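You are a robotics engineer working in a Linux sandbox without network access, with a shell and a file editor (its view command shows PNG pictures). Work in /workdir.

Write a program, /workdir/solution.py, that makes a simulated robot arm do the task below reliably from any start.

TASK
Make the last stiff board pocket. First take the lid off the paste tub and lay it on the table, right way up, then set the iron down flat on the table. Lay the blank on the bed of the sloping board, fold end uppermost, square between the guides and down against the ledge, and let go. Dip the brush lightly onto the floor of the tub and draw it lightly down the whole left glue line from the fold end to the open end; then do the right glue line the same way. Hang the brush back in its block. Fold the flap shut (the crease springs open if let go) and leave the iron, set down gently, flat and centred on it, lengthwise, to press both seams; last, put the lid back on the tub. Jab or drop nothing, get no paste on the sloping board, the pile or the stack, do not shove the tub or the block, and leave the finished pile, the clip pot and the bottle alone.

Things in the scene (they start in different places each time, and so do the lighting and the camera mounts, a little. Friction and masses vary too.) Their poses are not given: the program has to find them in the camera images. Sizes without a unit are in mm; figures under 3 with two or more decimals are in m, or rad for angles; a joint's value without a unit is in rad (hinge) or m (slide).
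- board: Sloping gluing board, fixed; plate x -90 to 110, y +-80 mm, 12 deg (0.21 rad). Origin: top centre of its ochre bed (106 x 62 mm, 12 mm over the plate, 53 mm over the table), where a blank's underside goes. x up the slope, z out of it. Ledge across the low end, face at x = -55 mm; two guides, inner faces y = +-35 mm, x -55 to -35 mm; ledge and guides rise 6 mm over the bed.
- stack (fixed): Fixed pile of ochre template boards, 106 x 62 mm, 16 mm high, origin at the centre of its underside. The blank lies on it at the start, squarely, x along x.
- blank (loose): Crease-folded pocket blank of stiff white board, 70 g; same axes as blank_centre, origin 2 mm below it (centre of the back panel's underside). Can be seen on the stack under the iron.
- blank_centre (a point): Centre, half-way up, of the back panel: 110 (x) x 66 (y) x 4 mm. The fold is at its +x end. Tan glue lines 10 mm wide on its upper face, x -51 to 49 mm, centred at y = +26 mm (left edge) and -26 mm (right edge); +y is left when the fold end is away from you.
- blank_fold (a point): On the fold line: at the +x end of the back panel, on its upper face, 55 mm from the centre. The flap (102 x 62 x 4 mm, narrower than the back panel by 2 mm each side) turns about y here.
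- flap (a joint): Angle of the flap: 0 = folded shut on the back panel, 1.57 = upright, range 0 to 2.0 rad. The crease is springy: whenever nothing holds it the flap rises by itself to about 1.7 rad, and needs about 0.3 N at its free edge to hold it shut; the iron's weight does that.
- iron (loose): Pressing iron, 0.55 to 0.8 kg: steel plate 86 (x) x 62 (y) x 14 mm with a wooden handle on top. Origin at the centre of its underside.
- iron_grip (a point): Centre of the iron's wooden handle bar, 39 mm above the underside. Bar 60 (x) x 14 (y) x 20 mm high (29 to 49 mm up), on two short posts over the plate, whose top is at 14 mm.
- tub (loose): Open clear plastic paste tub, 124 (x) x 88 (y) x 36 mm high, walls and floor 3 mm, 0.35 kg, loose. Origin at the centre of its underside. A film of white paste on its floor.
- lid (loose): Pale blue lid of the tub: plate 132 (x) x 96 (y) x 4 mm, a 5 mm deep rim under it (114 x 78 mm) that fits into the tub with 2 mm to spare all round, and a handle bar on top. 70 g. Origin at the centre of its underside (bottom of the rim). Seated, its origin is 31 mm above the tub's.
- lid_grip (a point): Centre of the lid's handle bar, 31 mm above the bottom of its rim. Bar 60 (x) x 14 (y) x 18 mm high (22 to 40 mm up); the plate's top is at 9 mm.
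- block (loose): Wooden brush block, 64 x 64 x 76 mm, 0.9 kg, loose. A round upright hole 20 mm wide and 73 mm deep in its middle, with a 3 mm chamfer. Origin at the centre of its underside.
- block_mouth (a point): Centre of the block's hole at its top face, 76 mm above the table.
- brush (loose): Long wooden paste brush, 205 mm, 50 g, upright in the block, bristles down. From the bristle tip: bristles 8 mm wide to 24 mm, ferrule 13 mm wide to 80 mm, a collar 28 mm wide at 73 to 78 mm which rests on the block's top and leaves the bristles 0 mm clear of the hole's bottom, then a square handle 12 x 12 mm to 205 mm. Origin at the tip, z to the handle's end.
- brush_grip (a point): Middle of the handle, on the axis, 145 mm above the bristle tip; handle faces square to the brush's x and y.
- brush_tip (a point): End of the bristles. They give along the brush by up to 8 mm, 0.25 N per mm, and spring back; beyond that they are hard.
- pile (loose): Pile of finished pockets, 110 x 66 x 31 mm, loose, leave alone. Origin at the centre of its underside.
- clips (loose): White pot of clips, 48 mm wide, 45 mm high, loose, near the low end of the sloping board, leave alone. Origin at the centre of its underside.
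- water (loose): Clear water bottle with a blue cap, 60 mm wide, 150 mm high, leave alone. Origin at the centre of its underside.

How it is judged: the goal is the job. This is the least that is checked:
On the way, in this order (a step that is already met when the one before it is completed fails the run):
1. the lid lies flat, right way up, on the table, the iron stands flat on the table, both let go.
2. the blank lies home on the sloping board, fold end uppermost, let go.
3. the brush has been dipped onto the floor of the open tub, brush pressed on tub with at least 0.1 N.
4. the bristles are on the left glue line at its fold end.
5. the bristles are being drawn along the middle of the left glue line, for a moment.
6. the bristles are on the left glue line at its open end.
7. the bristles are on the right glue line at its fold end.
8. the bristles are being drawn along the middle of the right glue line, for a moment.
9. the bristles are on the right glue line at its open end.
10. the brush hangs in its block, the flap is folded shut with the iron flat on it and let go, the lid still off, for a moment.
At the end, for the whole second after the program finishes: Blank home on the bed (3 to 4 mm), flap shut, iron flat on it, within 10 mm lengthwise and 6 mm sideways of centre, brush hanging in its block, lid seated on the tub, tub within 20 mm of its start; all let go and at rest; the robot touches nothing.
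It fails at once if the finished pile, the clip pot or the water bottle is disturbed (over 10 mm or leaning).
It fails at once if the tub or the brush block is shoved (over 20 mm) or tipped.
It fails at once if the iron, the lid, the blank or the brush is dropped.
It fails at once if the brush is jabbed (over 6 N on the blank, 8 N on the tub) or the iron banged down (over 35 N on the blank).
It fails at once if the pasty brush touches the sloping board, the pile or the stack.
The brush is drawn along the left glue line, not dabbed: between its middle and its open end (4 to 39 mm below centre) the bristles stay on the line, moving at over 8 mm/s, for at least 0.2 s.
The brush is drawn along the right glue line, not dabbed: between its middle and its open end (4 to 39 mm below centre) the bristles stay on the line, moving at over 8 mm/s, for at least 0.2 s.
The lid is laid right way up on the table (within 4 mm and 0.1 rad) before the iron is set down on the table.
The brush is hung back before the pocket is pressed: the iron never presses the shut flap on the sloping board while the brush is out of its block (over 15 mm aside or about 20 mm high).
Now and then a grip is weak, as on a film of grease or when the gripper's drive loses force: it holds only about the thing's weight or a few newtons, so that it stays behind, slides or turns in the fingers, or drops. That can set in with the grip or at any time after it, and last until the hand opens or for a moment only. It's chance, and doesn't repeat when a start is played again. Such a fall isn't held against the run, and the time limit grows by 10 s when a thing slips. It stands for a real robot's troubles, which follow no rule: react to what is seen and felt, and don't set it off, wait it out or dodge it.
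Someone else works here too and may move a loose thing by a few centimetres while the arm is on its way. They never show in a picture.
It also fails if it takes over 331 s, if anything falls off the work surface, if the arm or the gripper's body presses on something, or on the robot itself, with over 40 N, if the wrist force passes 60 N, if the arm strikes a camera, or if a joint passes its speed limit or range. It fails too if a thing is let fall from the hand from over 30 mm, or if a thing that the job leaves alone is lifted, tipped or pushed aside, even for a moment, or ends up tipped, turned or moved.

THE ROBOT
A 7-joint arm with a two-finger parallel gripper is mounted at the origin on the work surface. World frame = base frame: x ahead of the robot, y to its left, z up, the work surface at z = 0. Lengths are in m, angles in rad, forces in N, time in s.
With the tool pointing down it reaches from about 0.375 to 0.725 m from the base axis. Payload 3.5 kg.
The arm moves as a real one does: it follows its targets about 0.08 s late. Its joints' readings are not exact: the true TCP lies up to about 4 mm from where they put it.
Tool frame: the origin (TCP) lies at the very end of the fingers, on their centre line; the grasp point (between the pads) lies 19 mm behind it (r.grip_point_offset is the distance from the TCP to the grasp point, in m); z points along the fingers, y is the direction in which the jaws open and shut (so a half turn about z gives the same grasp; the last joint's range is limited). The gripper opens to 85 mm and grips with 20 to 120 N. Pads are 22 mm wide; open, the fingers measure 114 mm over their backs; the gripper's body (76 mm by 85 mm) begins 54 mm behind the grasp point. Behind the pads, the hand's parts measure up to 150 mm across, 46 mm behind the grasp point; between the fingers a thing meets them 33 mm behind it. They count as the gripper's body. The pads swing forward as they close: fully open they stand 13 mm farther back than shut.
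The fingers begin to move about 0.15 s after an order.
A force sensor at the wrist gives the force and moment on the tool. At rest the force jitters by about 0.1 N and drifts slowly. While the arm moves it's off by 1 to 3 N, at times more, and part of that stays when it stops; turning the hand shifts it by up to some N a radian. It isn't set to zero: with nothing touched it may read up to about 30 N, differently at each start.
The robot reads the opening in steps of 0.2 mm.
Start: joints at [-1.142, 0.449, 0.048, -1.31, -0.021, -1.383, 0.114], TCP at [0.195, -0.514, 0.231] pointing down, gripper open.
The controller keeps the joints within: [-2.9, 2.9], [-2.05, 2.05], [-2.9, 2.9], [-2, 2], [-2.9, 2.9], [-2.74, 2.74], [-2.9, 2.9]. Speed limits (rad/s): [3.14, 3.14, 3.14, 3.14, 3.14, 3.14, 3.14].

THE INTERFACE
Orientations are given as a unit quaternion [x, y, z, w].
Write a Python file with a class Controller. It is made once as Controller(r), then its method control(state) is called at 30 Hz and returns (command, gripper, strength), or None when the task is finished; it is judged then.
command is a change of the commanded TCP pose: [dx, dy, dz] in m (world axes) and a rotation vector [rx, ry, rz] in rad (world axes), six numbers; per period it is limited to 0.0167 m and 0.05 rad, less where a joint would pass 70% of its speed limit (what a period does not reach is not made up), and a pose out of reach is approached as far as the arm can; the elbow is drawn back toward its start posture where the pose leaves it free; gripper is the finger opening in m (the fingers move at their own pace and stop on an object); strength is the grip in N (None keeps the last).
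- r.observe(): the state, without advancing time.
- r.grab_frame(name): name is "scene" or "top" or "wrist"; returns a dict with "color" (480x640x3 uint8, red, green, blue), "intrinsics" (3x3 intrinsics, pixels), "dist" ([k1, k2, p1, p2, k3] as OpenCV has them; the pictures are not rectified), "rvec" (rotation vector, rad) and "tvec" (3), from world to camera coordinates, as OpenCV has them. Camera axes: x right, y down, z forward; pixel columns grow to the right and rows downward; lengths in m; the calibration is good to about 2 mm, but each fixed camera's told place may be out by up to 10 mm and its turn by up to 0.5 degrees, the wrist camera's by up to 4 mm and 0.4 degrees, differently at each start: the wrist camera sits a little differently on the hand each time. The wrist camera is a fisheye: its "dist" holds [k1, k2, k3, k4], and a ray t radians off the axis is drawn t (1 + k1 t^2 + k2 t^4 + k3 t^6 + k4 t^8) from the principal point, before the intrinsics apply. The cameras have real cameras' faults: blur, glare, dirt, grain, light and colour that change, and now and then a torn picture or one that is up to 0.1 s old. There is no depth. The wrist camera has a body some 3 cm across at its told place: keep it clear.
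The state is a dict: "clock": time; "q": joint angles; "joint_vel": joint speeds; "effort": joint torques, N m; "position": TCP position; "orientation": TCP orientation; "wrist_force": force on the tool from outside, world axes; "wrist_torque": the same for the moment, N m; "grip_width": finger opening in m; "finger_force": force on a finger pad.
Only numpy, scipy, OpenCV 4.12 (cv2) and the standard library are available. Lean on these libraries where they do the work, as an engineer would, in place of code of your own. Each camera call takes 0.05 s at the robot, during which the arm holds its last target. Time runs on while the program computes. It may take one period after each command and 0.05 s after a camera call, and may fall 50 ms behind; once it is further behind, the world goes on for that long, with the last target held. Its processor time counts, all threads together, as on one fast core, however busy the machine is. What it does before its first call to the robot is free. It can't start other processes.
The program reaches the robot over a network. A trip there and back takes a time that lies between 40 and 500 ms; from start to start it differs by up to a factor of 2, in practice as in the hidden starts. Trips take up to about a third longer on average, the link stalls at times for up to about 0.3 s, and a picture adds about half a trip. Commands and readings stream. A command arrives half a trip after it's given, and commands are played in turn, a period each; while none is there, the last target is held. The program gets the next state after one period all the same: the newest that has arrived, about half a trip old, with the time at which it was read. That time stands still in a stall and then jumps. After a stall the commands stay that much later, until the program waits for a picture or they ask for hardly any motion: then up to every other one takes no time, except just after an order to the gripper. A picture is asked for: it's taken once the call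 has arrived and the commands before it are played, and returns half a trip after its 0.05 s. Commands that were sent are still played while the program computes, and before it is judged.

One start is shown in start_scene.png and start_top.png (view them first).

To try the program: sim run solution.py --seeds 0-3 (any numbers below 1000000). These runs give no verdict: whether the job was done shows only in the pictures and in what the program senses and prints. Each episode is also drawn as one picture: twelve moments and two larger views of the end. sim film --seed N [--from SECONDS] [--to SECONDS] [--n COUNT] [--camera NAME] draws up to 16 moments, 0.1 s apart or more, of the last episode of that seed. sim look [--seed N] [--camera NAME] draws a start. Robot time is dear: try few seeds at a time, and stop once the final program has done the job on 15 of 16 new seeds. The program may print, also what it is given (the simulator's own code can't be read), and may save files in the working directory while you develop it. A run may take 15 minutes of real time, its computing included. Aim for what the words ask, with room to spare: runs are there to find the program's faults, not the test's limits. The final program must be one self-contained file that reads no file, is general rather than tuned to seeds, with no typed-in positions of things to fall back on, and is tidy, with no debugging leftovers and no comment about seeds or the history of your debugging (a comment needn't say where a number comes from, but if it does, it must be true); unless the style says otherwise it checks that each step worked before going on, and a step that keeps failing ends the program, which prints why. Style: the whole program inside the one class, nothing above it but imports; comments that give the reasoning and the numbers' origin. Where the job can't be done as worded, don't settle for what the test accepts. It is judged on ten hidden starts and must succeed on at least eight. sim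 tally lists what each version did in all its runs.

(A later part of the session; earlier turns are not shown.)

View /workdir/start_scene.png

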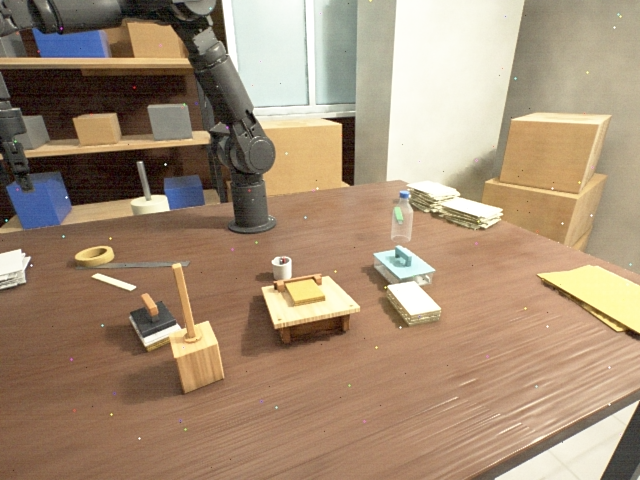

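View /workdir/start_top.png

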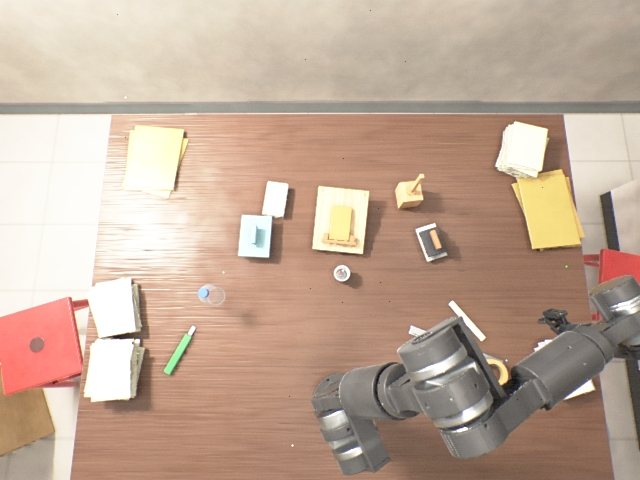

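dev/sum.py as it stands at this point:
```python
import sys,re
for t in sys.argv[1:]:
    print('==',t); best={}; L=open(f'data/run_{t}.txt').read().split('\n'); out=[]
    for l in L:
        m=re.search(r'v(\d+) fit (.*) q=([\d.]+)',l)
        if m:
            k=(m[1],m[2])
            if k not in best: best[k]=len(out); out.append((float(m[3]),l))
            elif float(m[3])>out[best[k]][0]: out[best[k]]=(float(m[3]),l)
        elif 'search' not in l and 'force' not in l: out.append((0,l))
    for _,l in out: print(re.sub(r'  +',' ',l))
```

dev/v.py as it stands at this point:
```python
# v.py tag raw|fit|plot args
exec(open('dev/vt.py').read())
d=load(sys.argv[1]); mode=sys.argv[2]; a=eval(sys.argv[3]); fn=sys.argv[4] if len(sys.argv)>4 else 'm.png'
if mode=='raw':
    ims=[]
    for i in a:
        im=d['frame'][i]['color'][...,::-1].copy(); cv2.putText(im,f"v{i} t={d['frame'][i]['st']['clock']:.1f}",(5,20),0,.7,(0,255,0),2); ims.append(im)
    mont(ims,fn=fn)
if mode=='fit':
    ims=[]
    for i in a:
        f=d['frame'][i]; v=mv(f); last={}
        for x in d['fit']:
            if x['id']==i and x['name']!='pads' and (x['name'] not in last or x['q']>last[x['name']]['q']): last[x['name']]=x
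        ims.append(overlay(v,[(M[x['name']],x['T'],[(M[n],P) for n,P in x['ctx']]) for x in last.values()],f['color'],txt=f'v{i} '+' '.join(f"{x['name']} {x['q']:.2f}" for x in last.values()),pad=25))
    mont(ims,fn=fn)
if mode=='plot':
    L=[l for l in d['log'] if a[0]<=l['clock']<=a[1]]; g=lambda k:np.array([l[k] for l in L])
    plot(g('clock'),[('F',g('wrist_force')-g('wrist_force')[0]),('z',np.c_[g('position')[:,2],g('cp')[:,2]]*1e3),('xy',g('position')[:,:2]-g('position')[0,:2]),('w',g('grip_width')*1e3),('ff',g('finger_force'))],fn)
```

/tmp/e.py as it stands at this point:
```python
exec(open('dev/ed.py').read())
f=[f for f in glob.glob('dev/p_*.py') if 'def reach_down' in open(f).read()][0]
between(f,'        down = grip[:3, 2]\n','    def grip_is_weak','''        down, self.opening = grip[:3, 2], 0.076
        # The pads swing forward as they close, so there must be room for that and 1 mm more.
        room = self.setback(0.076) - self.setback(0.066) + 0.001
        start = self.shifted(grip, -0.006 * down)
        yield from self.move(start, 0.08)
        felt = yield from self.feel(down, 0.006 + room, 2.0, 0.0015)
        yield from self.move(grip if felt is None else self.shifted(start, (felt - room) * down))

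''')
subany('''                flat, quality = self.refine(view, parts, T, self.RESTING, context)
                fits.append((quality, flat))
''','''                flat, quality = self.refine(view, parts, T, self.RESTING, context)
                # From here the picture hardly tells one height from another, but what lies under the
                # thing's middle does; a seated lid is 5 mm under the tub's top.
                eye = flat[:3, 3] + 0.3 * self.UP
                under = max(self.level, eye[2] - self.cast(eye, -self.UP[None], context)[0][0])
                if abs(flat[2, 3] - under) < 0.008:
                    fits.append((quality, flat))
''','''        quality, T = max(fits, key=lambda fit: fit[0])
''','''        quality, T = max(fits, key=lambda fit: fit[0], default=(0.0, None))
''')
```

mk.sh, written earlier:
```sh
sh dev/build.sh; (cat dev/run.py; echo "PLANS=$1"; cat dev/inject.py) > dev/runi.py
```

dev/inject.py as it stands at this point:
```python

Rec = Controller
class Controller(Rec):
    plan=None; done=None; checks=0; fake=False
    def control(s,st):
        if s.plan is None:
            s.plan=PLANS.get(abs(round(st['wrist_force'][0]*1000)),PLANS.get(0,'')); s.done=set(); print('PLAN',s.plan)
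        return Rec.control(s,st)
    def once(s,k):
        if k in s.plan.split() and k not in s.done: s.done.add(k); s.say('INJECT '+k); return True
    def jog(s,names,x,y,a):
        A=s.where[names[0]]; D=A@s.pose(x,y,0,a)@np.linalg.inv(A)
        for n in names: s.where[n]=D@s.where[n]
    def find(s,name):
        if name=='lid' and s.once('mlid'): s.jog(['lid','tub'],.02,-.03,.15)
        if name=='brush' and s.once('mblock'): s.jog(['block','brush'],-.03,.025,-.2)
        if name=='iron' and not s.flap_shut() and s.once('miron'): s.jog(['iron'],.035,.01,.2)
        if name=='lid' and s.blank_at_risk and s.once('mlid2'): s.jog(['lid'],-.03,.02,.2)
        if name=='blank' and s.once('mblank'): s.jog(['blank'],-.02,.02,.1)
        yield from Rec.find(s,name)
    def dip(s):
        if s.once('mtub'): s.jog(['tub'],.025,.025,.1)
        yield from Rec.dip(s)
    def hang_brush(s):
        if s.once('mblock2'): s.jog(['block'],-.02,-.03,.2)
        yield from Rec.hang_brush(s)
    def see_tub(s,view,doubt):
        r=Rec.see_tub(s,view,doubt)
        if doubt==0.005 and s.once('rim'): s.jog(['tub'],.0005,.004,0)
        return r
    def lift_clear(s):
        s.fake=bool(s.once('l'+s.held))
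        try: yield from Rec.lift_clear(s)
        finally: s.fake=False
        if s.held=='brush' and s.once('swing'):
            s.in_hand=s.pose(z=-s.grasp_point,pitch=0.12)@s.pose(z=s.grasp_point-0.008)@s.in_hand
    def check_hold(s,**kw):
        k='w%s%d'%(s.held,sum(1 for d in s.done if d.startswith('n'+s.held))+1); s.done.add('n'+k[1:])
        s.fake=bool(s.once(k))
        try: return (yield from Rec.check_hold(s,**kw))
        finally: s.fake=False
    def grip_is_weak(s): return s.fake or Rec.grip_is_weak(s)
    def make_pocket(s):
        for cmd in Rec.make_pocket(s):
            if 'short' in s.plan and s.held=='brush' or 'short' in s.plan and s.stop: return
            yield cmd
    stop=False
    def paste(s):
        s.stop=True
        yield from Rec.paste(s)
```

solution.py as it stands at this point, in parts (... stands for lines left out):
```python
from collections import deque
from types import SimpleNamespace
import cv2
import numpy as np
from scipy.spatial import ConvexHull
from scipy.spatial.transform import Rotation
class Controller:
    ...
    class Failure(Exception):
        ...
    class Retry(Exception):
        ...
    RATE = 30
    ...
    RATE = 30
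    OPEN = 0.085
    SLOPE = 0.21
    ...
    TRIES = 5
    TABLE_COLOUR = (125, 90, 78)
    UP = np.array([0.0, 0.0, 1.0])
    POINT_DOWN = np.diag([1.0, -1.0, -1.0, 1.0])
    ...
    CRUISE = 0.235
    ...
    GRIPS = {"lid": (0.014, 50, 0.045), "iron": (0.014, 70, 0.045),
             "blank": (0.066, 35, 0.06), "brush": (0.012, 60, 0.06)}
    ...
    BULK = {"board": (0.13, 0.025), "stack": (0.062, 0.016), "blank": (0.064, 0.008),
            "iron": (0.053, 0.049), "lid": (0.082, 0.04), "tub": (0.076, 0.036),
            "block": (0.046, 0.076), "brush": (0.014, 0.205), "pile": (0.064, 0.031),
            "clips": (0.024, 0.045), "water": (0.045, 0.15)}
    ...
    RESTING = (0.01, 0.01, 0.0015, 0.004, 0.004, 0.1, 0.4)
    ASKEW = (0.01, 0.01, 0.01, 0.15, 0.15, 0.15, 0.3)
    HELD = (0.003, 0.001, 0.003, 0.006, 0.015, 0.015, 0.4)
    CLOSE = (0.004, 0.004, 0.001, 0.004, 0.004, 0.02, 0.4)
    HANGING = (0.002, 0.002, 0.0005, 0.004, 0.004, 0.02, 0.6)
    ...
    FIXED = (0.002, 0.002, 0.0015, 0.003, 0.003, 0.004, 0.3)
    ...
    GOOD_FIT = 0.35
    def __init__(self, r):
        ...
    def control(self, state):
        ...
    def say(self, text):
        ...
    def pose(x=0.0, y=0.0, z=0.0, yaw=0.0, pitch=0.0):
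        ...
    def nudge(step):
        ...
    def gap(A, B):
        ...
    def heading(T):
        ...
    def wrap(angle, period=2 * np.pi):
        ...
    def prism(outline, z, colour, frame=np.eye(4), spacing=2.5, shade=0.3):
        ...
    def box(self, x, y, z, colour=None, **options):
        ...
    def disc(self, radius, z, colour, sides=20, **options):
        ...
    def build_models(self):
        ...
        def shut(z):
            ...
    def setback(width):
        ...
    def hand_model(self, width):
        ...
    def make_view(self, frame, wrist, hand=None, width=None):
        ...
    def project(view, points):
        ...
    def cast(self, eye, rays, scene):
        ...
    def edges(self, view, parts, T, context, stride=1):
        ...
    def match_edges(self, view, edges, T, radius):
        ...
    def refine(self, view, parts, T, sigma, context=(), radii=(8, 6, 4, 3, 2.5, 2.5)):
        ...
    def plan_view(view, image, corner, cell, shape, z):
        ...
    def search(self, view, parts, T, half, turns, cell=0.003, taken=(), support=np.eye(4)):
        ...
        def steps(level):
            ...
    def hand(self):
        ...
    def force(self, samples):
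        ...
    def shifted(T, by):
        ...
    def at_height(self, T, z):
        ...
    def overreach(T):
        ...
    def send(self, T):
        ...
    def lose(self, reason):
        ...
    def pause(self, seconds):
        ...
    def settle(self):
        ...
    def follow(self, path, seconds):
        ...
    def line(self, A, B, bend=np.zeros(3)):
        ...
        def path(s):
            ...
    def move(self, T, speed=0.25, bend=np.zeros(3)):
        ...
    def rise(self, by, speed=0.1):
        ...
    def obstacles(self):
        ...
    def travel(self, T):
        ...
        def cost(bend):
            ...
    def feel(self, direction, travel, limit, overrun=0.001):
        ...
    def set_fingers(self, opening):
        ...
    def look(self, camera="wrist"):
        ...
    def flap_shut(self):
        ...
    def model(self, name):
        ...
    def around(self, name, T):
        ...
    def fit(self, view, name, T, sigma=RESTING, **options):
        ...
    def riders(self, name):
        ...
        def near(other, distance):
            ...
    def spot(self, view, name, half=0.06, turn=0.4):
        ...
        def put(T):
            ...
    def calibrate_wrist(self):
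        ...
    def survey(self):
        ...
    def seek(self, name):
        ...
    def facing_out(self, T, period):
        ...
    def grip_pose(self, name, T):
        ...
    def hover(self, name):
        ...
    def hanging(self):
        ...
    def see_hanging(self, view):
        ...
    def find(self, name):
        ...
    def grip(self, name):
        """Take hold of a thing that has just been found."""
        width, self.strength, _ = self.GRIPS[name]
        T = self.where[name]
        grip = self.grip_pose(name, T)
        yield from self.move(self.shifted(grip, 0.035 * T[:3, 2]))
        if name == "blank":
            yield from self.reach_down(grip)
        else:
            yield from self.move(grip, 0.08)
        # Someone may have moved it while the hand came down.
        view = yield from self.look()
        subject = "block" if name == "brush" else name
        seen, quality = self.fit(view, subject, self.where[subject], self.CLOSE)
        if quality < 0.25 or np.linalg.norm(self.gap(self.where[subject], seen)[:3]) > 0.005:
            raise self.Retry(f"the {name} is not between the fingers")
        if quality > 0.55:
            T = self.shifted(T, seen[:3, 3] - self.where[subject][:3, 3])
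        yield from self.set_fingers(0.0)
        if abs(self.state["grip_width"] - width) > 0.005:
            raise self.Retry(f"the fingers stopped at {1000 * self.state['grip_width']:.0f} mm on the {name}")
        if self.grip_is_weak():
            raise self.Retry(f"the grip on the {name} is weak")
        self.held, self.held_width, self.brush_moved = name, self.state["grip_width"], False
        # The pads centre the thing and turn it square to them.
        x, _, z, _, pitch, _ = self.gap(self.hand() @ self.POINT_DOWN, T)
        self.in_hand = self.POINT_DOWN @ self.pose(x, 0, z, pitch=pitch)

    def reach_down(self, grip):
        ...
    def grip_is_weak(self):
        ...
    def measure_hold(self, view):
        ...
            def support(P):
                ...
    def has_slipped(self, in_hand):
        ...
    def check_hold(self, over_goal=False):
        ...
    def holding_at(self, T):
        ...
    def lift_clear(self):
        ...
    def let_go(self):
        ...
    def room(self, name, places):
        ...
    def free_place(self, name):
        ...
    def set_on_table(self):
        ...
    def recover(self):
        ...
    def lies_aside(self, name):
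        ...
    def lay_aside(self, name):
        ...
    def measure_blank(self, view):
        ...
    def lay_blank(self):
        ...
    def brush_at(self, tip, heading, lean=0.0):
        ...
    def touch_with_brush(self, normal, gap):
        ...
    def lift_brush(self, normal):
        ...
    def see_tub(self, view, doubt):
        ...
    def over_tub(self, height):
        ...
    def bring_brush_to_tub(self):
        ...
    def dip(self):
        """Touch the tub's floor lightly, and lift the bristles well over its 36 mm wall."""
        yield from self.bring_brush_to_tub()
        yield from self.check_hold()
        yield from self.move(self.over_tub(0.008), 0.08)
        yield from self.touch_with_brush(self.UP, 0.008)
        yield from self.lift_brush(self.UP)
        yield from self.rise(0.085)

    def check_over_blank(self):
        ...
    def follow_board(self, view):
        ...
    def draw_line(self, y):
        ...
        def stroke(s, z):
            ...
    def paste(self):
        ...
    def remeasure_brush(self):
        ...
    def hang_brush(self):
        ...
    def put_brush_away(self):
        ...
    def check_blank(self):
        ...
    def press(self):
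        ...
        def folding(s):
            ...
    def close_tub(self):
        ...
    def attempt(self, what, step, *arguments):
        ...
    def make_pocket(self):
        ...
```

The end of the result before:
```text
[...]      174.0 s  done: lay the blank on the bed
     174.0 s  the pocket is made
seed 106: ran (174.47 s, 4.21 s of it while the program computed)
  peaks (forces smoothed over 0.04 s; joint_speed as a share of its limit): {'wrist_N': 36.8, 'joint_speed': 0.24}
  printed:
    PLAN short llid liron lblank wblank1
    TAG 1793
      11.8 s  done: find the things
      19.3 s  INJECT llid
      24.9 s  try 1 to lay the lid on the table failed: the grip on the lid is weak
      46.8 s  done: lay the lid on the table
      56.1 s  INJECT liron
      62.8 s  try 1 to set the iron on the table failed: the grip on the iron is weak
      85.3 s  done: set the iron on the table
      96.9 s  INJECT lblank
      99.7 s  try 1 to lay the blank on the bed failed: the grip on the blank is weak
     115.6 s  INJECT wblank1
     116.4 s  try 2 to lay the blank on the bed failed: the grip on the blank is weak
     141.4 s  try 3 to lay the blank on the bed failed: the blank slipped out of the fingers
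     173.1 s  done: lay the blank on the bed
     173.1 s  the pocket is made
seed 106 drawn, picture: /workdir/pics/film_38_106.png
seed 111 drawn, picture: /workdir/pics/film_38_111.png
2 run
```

```bash
cd /workdir && python3 dev/sum.py 1793 | awk '$1>85' | cut -c1-150; python3 dev/sum.py 11263 | awk '$1>90' | cut -c1-150; python3 dev/v.py 1793 plot "(90,156)" p.png; sim tally | tail -2
```

View /workdir/p.png

```text
== 1793
 85.3 v20 fit iron q=0.81 [459.5 390.4 -1.8 -11.5 0.1 0. ] d=[-0.5 0.4 -0.7 0.3 2.3 -1.1]
 85.3 >> done: set the iron on the table
 89.8 v21 fit blank q=0.73 [507.7 255.9 15.2 -13.2 0. 0.1] d=[ -0. -0.4 0.1 -0.1 0.3 -81.2]
 95.2 feel None travel=10.0 felt=None lag=0.45 took 4.2
 96.1 v22 fit blank q=0.70 [507.6 255.5 14.9 -13.2 0. 0. ] d=[ 0. -0.4 -0.3 0.7 0.1 -0.9]
 96.9 >> INJECT lblank
 99.7 feel blank travel=12.0 felt=2.0 lag=0.44 took 1.8
 99.7 >> try 1 to lay the blank on the bed failed: the grip on the blank is weak
 104.4 v23 fit blank q=1.00 [502.7 257.5 -0.8 -13.1 0. 0. ] d=[ 1.4 -1.7 1.3 0.1 0. 90.8]
 107.1 v24 fit blank q=0.70 [505.8 255.7 15. -13.2 0. 0.1] d=[ 0.4 -0.3 0.4 0.3 -0.2 -2.8]
 112.1 feel None travel=10.0 felt=None lag=0.41 took 3.8
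 113.0 v25 fit blank q=0.70 [505.7 255.3 14.9 -13.3 0. 0. ] d=[ 0. -0.4 -0.1 0.7 0.1 -0.7]
 115.6 >> INJECT wblank1
 116.4 v26 fit blank q=0.67 [505.5 255.2 82.4 -13.3 0.2 0.1] d=[ 0. -0.4 0.1 1.1 2.1 -1.1]
 116.4 >> try 2 to lay the blank on the bed failed: the grip on the blank is weak
 121.0 v27 fit blank q=0.70 [390.1 514.8 27.9 -13.2 0.1 0. ] d=[ 0. -0. -0. 1.2 1.9 1.2]
 125.6 feel blank travel=18.0 felt=6.89 lag=0.43 took 4.2
 130.1 v29 fit blank q=0.70 [389.9 516.1 -2.8 -12.9 -0. 0. ] d=[ 0.3 -1.8 -0.7 0.2 -0. 7.1]
 132.7 v30 fit blank q=0.70 [390.3 515.7 -1.6 -12.9 0. 0. ] d=[ 0.6 -0.3 1.2 0. 0.2 -0.3]
 136.3 feel None travel=10.0 felt=4.24 lag=0.43 took 2.5
 137.2 v31 fit blank q=0.67 [390.3 515.4 -1.5 -12.9 0. 0. ] d=[-0. -0.3 0.1 0.8 0.2 -0.1]
 141.4 >> try 3 to lay the blank on the bed failed: the blank slipped out of the fingers
 146.2 v32 fit blank q=0.70 [384.1 503.8 -2.5 -16.8 0. 0. ] d=[ 0.2 0.4 -0.4 0.2 0. 22.1]
 148.8 v33 fit blank q=0.70 [384.6 503.4 -1.5 -16.8 0. 0. ] d=[ 0.7 -0.3 1. -0.1 0.5 -0.6]
 152.5 feel None travel=10.0 felt=4.3 lag=0.45 took 2.5
 153.4 v34 fit blank q=0.69 [384.5 503.1 -1.4 -16.8 0. 0. ] d=[ 0. -0.3 0.1 0.8 0.2 -0.1]
 156.9 v35 fit blank q=0.65 [384.5 503. 82.7 -16.9 0.1 0.1] d=[ 0. -0.4 0.3 1.4 1.9 -0.9]
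 161.6 v36 fit blank q=0.76 [555.5 -26. 80.4 -1.5 -11.7 0.1] d=[-0. 0.4 -0.5 1.4 5. 2.1]
 161.6 v36 fit board q=0.85 [558.7 -27. 50.9 -1.6 -12. 0.1] d=[-0. -0.5 0. 0.1 0. 0.1]
 167.1 feel blank travel=14.0 felt=9.41 lag=0.42 took 5.0
 170.9 feel blank travel=6.0 felt=3.46 lag=0.42 took 3.7
 173.1 v37 fit board q=0.67 [557.2 -26.9 52. -1.6 -12. 0. ] d=[-1.2 -0.4 1.4 -0.5 0.7 -0.2]
 173.1 v37 fit blank q=0.69 [558.2 -26.7 51.6 -1.7 -12. 0.1] d=[ 0.9 0.2 -0.5 0.6 -0.2 -1.8]
 173.1 >> done: lay the blank on the bed
 173.1 >> the pocket is made
== 11263
 90.8 v20 fit iron q=0.64 [529.5 395.3 -0.5 17.1 0. -0.1] d=[-0.5 0.2 -0.9 -1.8 0.9 2.9]
 90.8 >> done: set the iron on the table
 95.3 v21 fit blank q=0.69 [497.7 255.1 15.6 18.4 -0. 0.1] d=[ 0. -1. -0.4 0.3 0.4 0.8]
 101.2 feel None travel=10.0 felt=None lag=0.53 took 4.7
 102.2 v22 fit blank q=0.69 [497.7 254.9 15.3 18.3 0. 0. ] d=[ 0. -0.2 -0.3 0.5 0. -1.3]
 103.0 >> INJECT lblank
 109.4 feel blank travel=12.0 felt=11.65 lag=0.53 took 5.3
 109.4 >> try 1 to lay the blank on the bed failed: the grip on the blank is weak
 114.0 v23 fit blank q=1.00 [495. 255.4 0. 18.3 -0. 0. ] d=[ 0.4 0.3 1.4 0.2 -0.2 -2. ]
 116.8 v24 fit blank q=0.70 [497.6 255.2 15.3 18.4 -0. 0.1] d=[-0.3 -0.2 0.3 0.2 0.2 -0.9]
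 122.6 feel None travel=10.0 felt=None lag=0.52 took 4.7
 123.6 v25 fit blank q=0.69 [497.7 255. 15.2 18.3 0. 0. ] d=[ 0. -0.2 -0.1 0.5 0.1 -1.2]
 126.4 >> INJECT wblank1
 127.2 v26 fit blank q=0.63 [497.4 254.7 83. 18.4 0.1 0.1] d=[ 0. -0.3 -0. 0.4 0.1 1.3]
 127.2 >> try 2 to lay the blank on the bed failed: the grip on the blank is weak
 131.8 v27 fit blank q=0.73 [425.1 494.9 28.5 18.4 0.1 0. ] d=[-0. 0. -0. 0.6 1.8 -0.5]
 137.6 feel blank travel=18.0 felt=7.66 lag=0.52 took 5.3
 142.3 v29 fit blank q=0.70 [425.4 495.9 -1.6 18.4 0. 0. ] d=[ 0.6 0.7 -0.1 0.1 0.1 -1.1]
 145.0 v30 fit blank q=0.72 [425.5 495.8 -0.8 18.4 0.1 0. ] d=[ 0.1 -0.1 0.8 -0.1 0.8 1.1]
 149.4 feel None travel=10.0 felt=5.1 lag=0.52 took 3.3
 150.4 v31 fit blank q=0.69 [425.6 495.6 -1. 18.4 0. 0. ] d=[ 0. -0.2 -0.2 0.6 0.2 -0.6]
 154.2 v32 fit blank q=0.66 [425.6 495.4 82.6 18.6 0. 0. ] d=[-0. -0.3 -0. 0.7 0.1 2.3]
 160.8 v33 fit blank q=0.65 [530.1 -19.8 82.3 3.1 -12.1 0.1] d=[-0. 0.2 -0.1 0.6 1.1 0.2]
 160.8 v33 fit board q=0.78 [533.3 -19.7 51.4 3.2 -12.1 0. ] d=[-0. -0.3 -0.1 -0. 0. 0. ]
 167.1 feel blank travel=14.0 felt=9.03 lag=0.52 took 6.0
 171.7 feel blank travel=6.0 felt=3.54 lag=0.52 took 4.4
 174.0 v34 fit board q=0.74 [533.4 -19.5 52.3 3.2 -12.1 0. ] d=[ 0.2 -0.1 0.6 -0. 0.5 0.2]
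 174.0 v34 fit blank q=0.70 [533. -19.6 52. 3. -12. 0.1] d=[-0.4 -0. -0.1 0.4 0.3 -2.3]
 174.0 >> done: lay the blank on the bed
 174.0 >> the pocket is made
version 11, dev/runi.py: 2 runs, on seeds 106,111; peak wrist force 37 N, highest fall 1 mm, largest shift of a thing to be left alone 0 mm
The program as it stands hasn't run.
```

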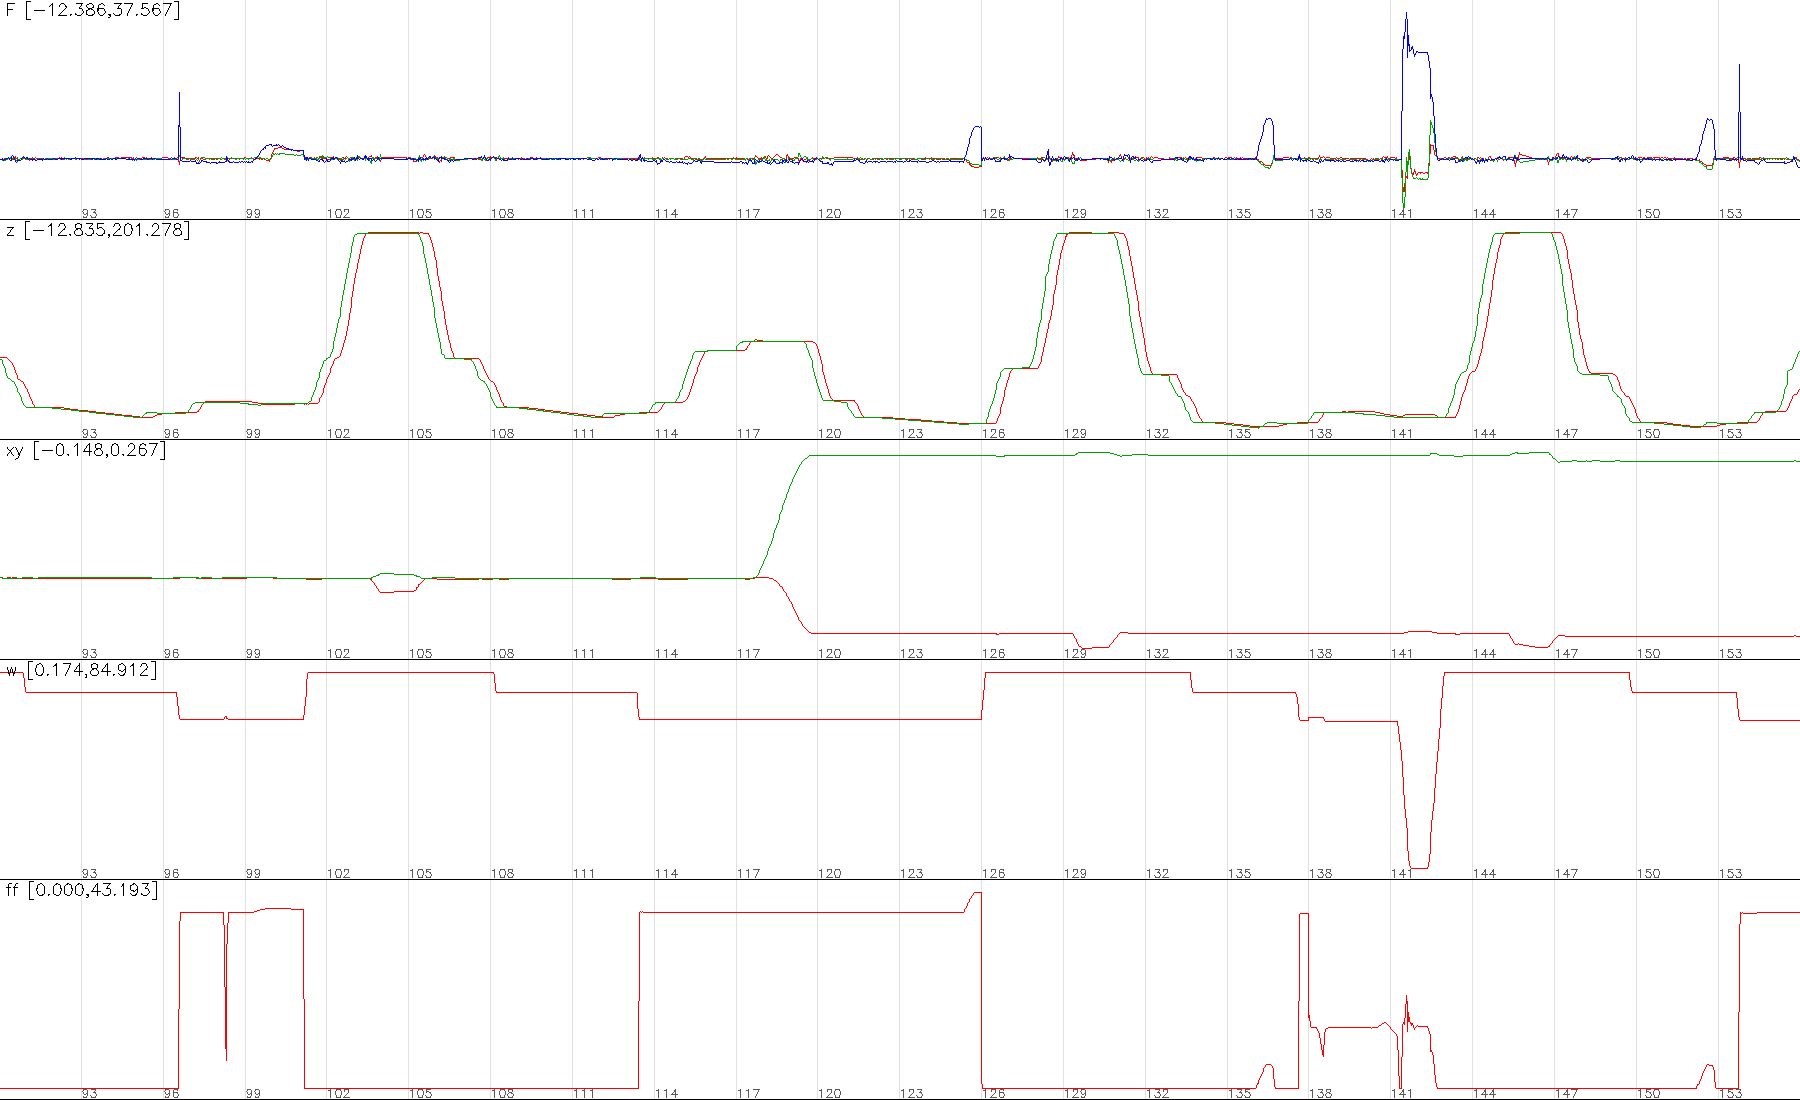

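```bash
cd /workdir && cat > /tmp/e.py <<'E'
exec(open('dev/ed.py').read())
subany('''        yield from self.set_fingers(0.0)
''','''        # Only 12 mm past its width: should it slip out, pads that shut fully would swing forward onto it.
        yield from self.set_fingers(width - 0.012)
''','''        yield from self.touch_with_brush(self.UP, 0.008)
        yield from self.lift_brush(self.UP)
''','''        touched, _ = yield from self.touch_with_brush(self.UP, 0.008)
        # The touch is good to about 1 mm; more than twice that is a slide too small to be seen.
        if touched < 0.006:
            self.in_hand = self.in_hand @ self.pose(z=touched - 0.008)
        yield from self.lift_brush(self.UP)
''')
s=open('dev/inject.py').read()
s=s.replace("        if s.held=='brush' and s.once('swing'):","        if s.held=='brush' and s.once('slide'): s.in_hand=s.in_hand@s.pose(z=0.006)\n        if s.held=='brush' and s.once('swing'):")
open('dev/inject.py','w').write(s)
E
python3 /tmp/e.py; sh dev/mk.sh "{0:'wblank1 slide'}"; sim run dev/runi.py --seeds 106; python3 dev/sum.py 1793 | awk '$1>60 && $1<200' | cut -c1-190; python3 dev/v.py 1793 plot "(15,150)" p.png
```

View /workdir/p.png

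```text
seed 106: ran (245.28 s, 2.92 s of it while the program computed)
  peaks (forces smoothed over 0.04 s; joint_speed as a share of its limit): {'wrist_N': 9.89, 'joint_speed': 0.27}
  printed:
    PLAN wblank1 slide
    TAG 1793
      11.7 s  done: find the things
      19.3 s  try 1 to lay the lid on the table failed: the grip on the lid is weak
      37.9 s  done: lay the lid on the table
      60.1 s  done: set the iron on the table
      73.2 s  INJECT wblank1
      73.9 s  try 1 to lay the blank on the bed failed: the grip on the blank is weak
     115.0 s  done: lay the blank on the bed
     124.7 s  INJECT slide
     168.9 s  done: paste both lines
     191.6 s  done: hang up the brush
     217.4 s  done: press the pocket
     242.3 s  done: close the tub
     243.8 s  the pocket is made
seed 106 drawn, picture: /workdir/pics/film_39_106.png
1 run
 60.1 v16 fit iron q=0.79 [459.9 390.2 -1.8 -11.5 0.1 0. ] d=[-0.1 0.4 -0.1 -0.3 2.1 1.3]
 60.1 >> done: set the iron on the table
 64.5 v17 fit blank q=0.69 [507.7 255.9 15. -13.2 0.1 -0. ] d=[ 0. -0.2 0.6 0.5 -0.2 -1.9]
 69.7 feel None travel=10.0 felt=None lag=0.44 took 4.0
 70.6 v18 fit blank q=0.70 [507.6 255.5 14.9 -13.2 0. 0. ] d=[-0. -0.4 -0.1 0.7 0.2 -1. ]
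 73.2 >> INJECT wblank1
 73.9 v19 fit blank q=0.67 [507.3 255.7 82.5 -13.2 0.2 0.1] d=[ 0. -0.4 0.1 1.2 2.5 -1.4]
 73.9 >> try 1 to lay the blank on the bed failed: the grip on the blank is weak
 78.5 v20 fit blank q=0.68 [390.1 514.9 27.8 -13.2 0.1 0. ] d=[ 0. -0. -0. 1.2 1.8 1.1]
 83.1 feel blank travel=18.0 felt=6.74 lag=0.44 took 4.2
 87.5 v22 fit blank q=0.70 [389.6 515.7 -2.5 -12.8 0. -0. ] d=[ 0.3 -2.1 -0.4 -0. 0.1 8. ]
 90.0 v23 fit blank q=0.70 [390. 515.4 -1.6 -12.8 0. 0. ] d=[ 0.4 -0.2 0.9 0.1 0.1 0. ]
 93.8 feel None travel=10.0 felt=4.25 lag=0.47 took 2.6
 94.7 v24 fit blank q=0.69 [389.9 515.1 -1.4 -12.8 0. 0. ] d=[ 0. -0.3 0.2 0.8 0.1 -0.4]
 98.4 v25 fit blank q=0.65 [389.8 515. 82.8 -12.8 0.2 0.1] d=[ 0. -0.4 0.3 1.2 2.6 -1. ]
 103.0 v26 fit blank q=0.72 [555.7 -26. 80.7 -1.5 -11.8 0.1] d=[ 0. 0.4 -0.4 1.2 4.3 2.1]
 103.0 v26 fit board q=0.87 [558.7 -27. 50.9 -1.6 -12. 0.1] d=[-0. -0.5 -0. 0.1 0. 0.1]
 108.6 feel blank travel=14.0 felt=9.34 lag=0.43 took 5.2
 112.8 feel blank travel=6.0 felt=3.67 lag=0.43 took 4.1
 115.0 v27 fit board q=0.64 [557.2 -26.9 52.1 -1.6 -12. 0.1] d=[-1.2 -0.4 1.4 -0.2 0.7 -0.2]
 115.0 v27 fit blank q=0.69 [558.2 -26.4 51.6 -1.4 -12. 0. ] d=[ 0.8 0.5 -0.6 0.5 -0.2 4.3]
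 115.0 >> done: lay the blank on the bed
 118.8 v28 fit block q=0.96 [637. 221.5 -2.2 8.9 0.1 0. ] d=[-2.6 1.5 -0.1 0.4 2.1 5.5]
 118.8 v28 fit brush q=0.70 [637.8 221.4 0.8 8.7 0. 0. ] d=[ 0.9 -0.2 -0. 0.6 0.6 -2.4]
 120.8 v29 fit block q=0.97 [637. 221. -2.2 9. 0.1 0.1] d=[-0. -0.5 -0. 1.1 2.1 1.3]
 124.7 >> INJECT slide
 130.2 v30 fit tub q=0.98 [ 476.1 -294.1 -5. -18. 0. -0. ] d=[-2.1 3. -0.1 -0. 0.2 0.8]
 131.9 v31 fit held brush q=0.97 [ 467.3 -292.4 50. -1.6 0.1 0. ] d=[ 1.2 -0.1 -0. 0. 0.1 0. ]
 135.9 feel brush travel=16.0 felt=4.04 lag=0.45 took 3.2
 142.8 v32 fit held brush q=1.00 [540.4 -26.8 79.1 -1.6 -8.5 -0.1] d=[ 0.2 -0.3 -0. 0. 0. -0. ]
 142.8 v32 fit board q=0.81 [558.5 -25.9 51.7 -1.6 -12. 0.1] d=[ 1.1 1.1 -0.6 0.1 0.2 0.8]
 148.2 feel brush travel=14.0 felt=9.16 lag=0.45 took 4.5
 151.9 stroke Fn [0.96 0.82 1.12 1.31 1.01 0.93 0.9 0.98] y [25.99 26.06 26.05 25.95 25.71 25.95 26.07 26.16] z [ 0.13 -0.31 -0.79 -1.44 -1.23 -0.61 -0.29 0.04]
 155.9 v33 fit held brush q=1.00 [542.5 -25.6 78.6 -1.6 -8.7 0. ] d=[ 0.1 -0.3 0. 0. 0. -0. ]
 155.9 v33 fit board q=0.82 [558.5 -25.8 51.4 -1.5 -12. 0. ] d=[-0.1 0. -0.2 0.2 0.4 1.4]
 161.3 feel brush travel=14.0 felt=8.45 lag=0.49 took 4.4
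 164.9 stroke Fn [0.69 0.91 1.04 0.63 0.55 0.53 0.45 0.8 ] y [-26.05 -26. -25.95 -25.81 -25.85 -25.95 -26.08 -26.12] z [-0.25 -0.63 -1.18 0.01 0.26 0.29 0.64 -0.04]
 168.9 v34 fit held brush q=1.00 [542.7 -25.4 78.4 -1.5 -8.6 -0. ] d=[ 0.2 0. -0. 0. 0.1 -0. ]
 168.9 v34 fit board q=0.79 [558.5 -25.9 51.3 -1.5 -12. 0.1] d=[ 0. -0.1 -0.2 0.2 0.1 -0.9]
 168.9 >> done: paste both lines
 172.8 v35 fit block q=0.83 [636.8 221.6 -2.3 9. 0.1 0. ] d=[-0.1 0.1 -0.1 0.4 2.2 2.6]
 185.6 feel brush travel=73.0 felt=None lag=0.45 took 12.3
 189.3 feel brush travel=12.0 felt=5.32 lag=0.45 took 3.7
 191.6 v36 fit block q=0.89 [636.9 221.4 -2.3 8.9 0.2 0. ] d=[ 0. -0.2 -0. 0.3 2.6 -1.6]
 191.6 v36 fit brush q=0.83 [637.4 222. 0.7 8.9 0. -0. ] d=[ 0.6 0.6 -0. -0.4 0.5 -0.9]
 191.6 >> done: hang up the brush
 195.4 v37 fit iron q=0.81 [459.9 390.3 -2. -11.7 0.2 -0. ] d=[-0. 0. -0.2 -0.3 2.7 -4.6]
 197.1 v38 fit iron q=0.77 [460.1 389.9 -1.9 -11.5 0.2 -0. ] d=[ 0.3 -0.3 0.1 -0.7 2.9 4. ]
```

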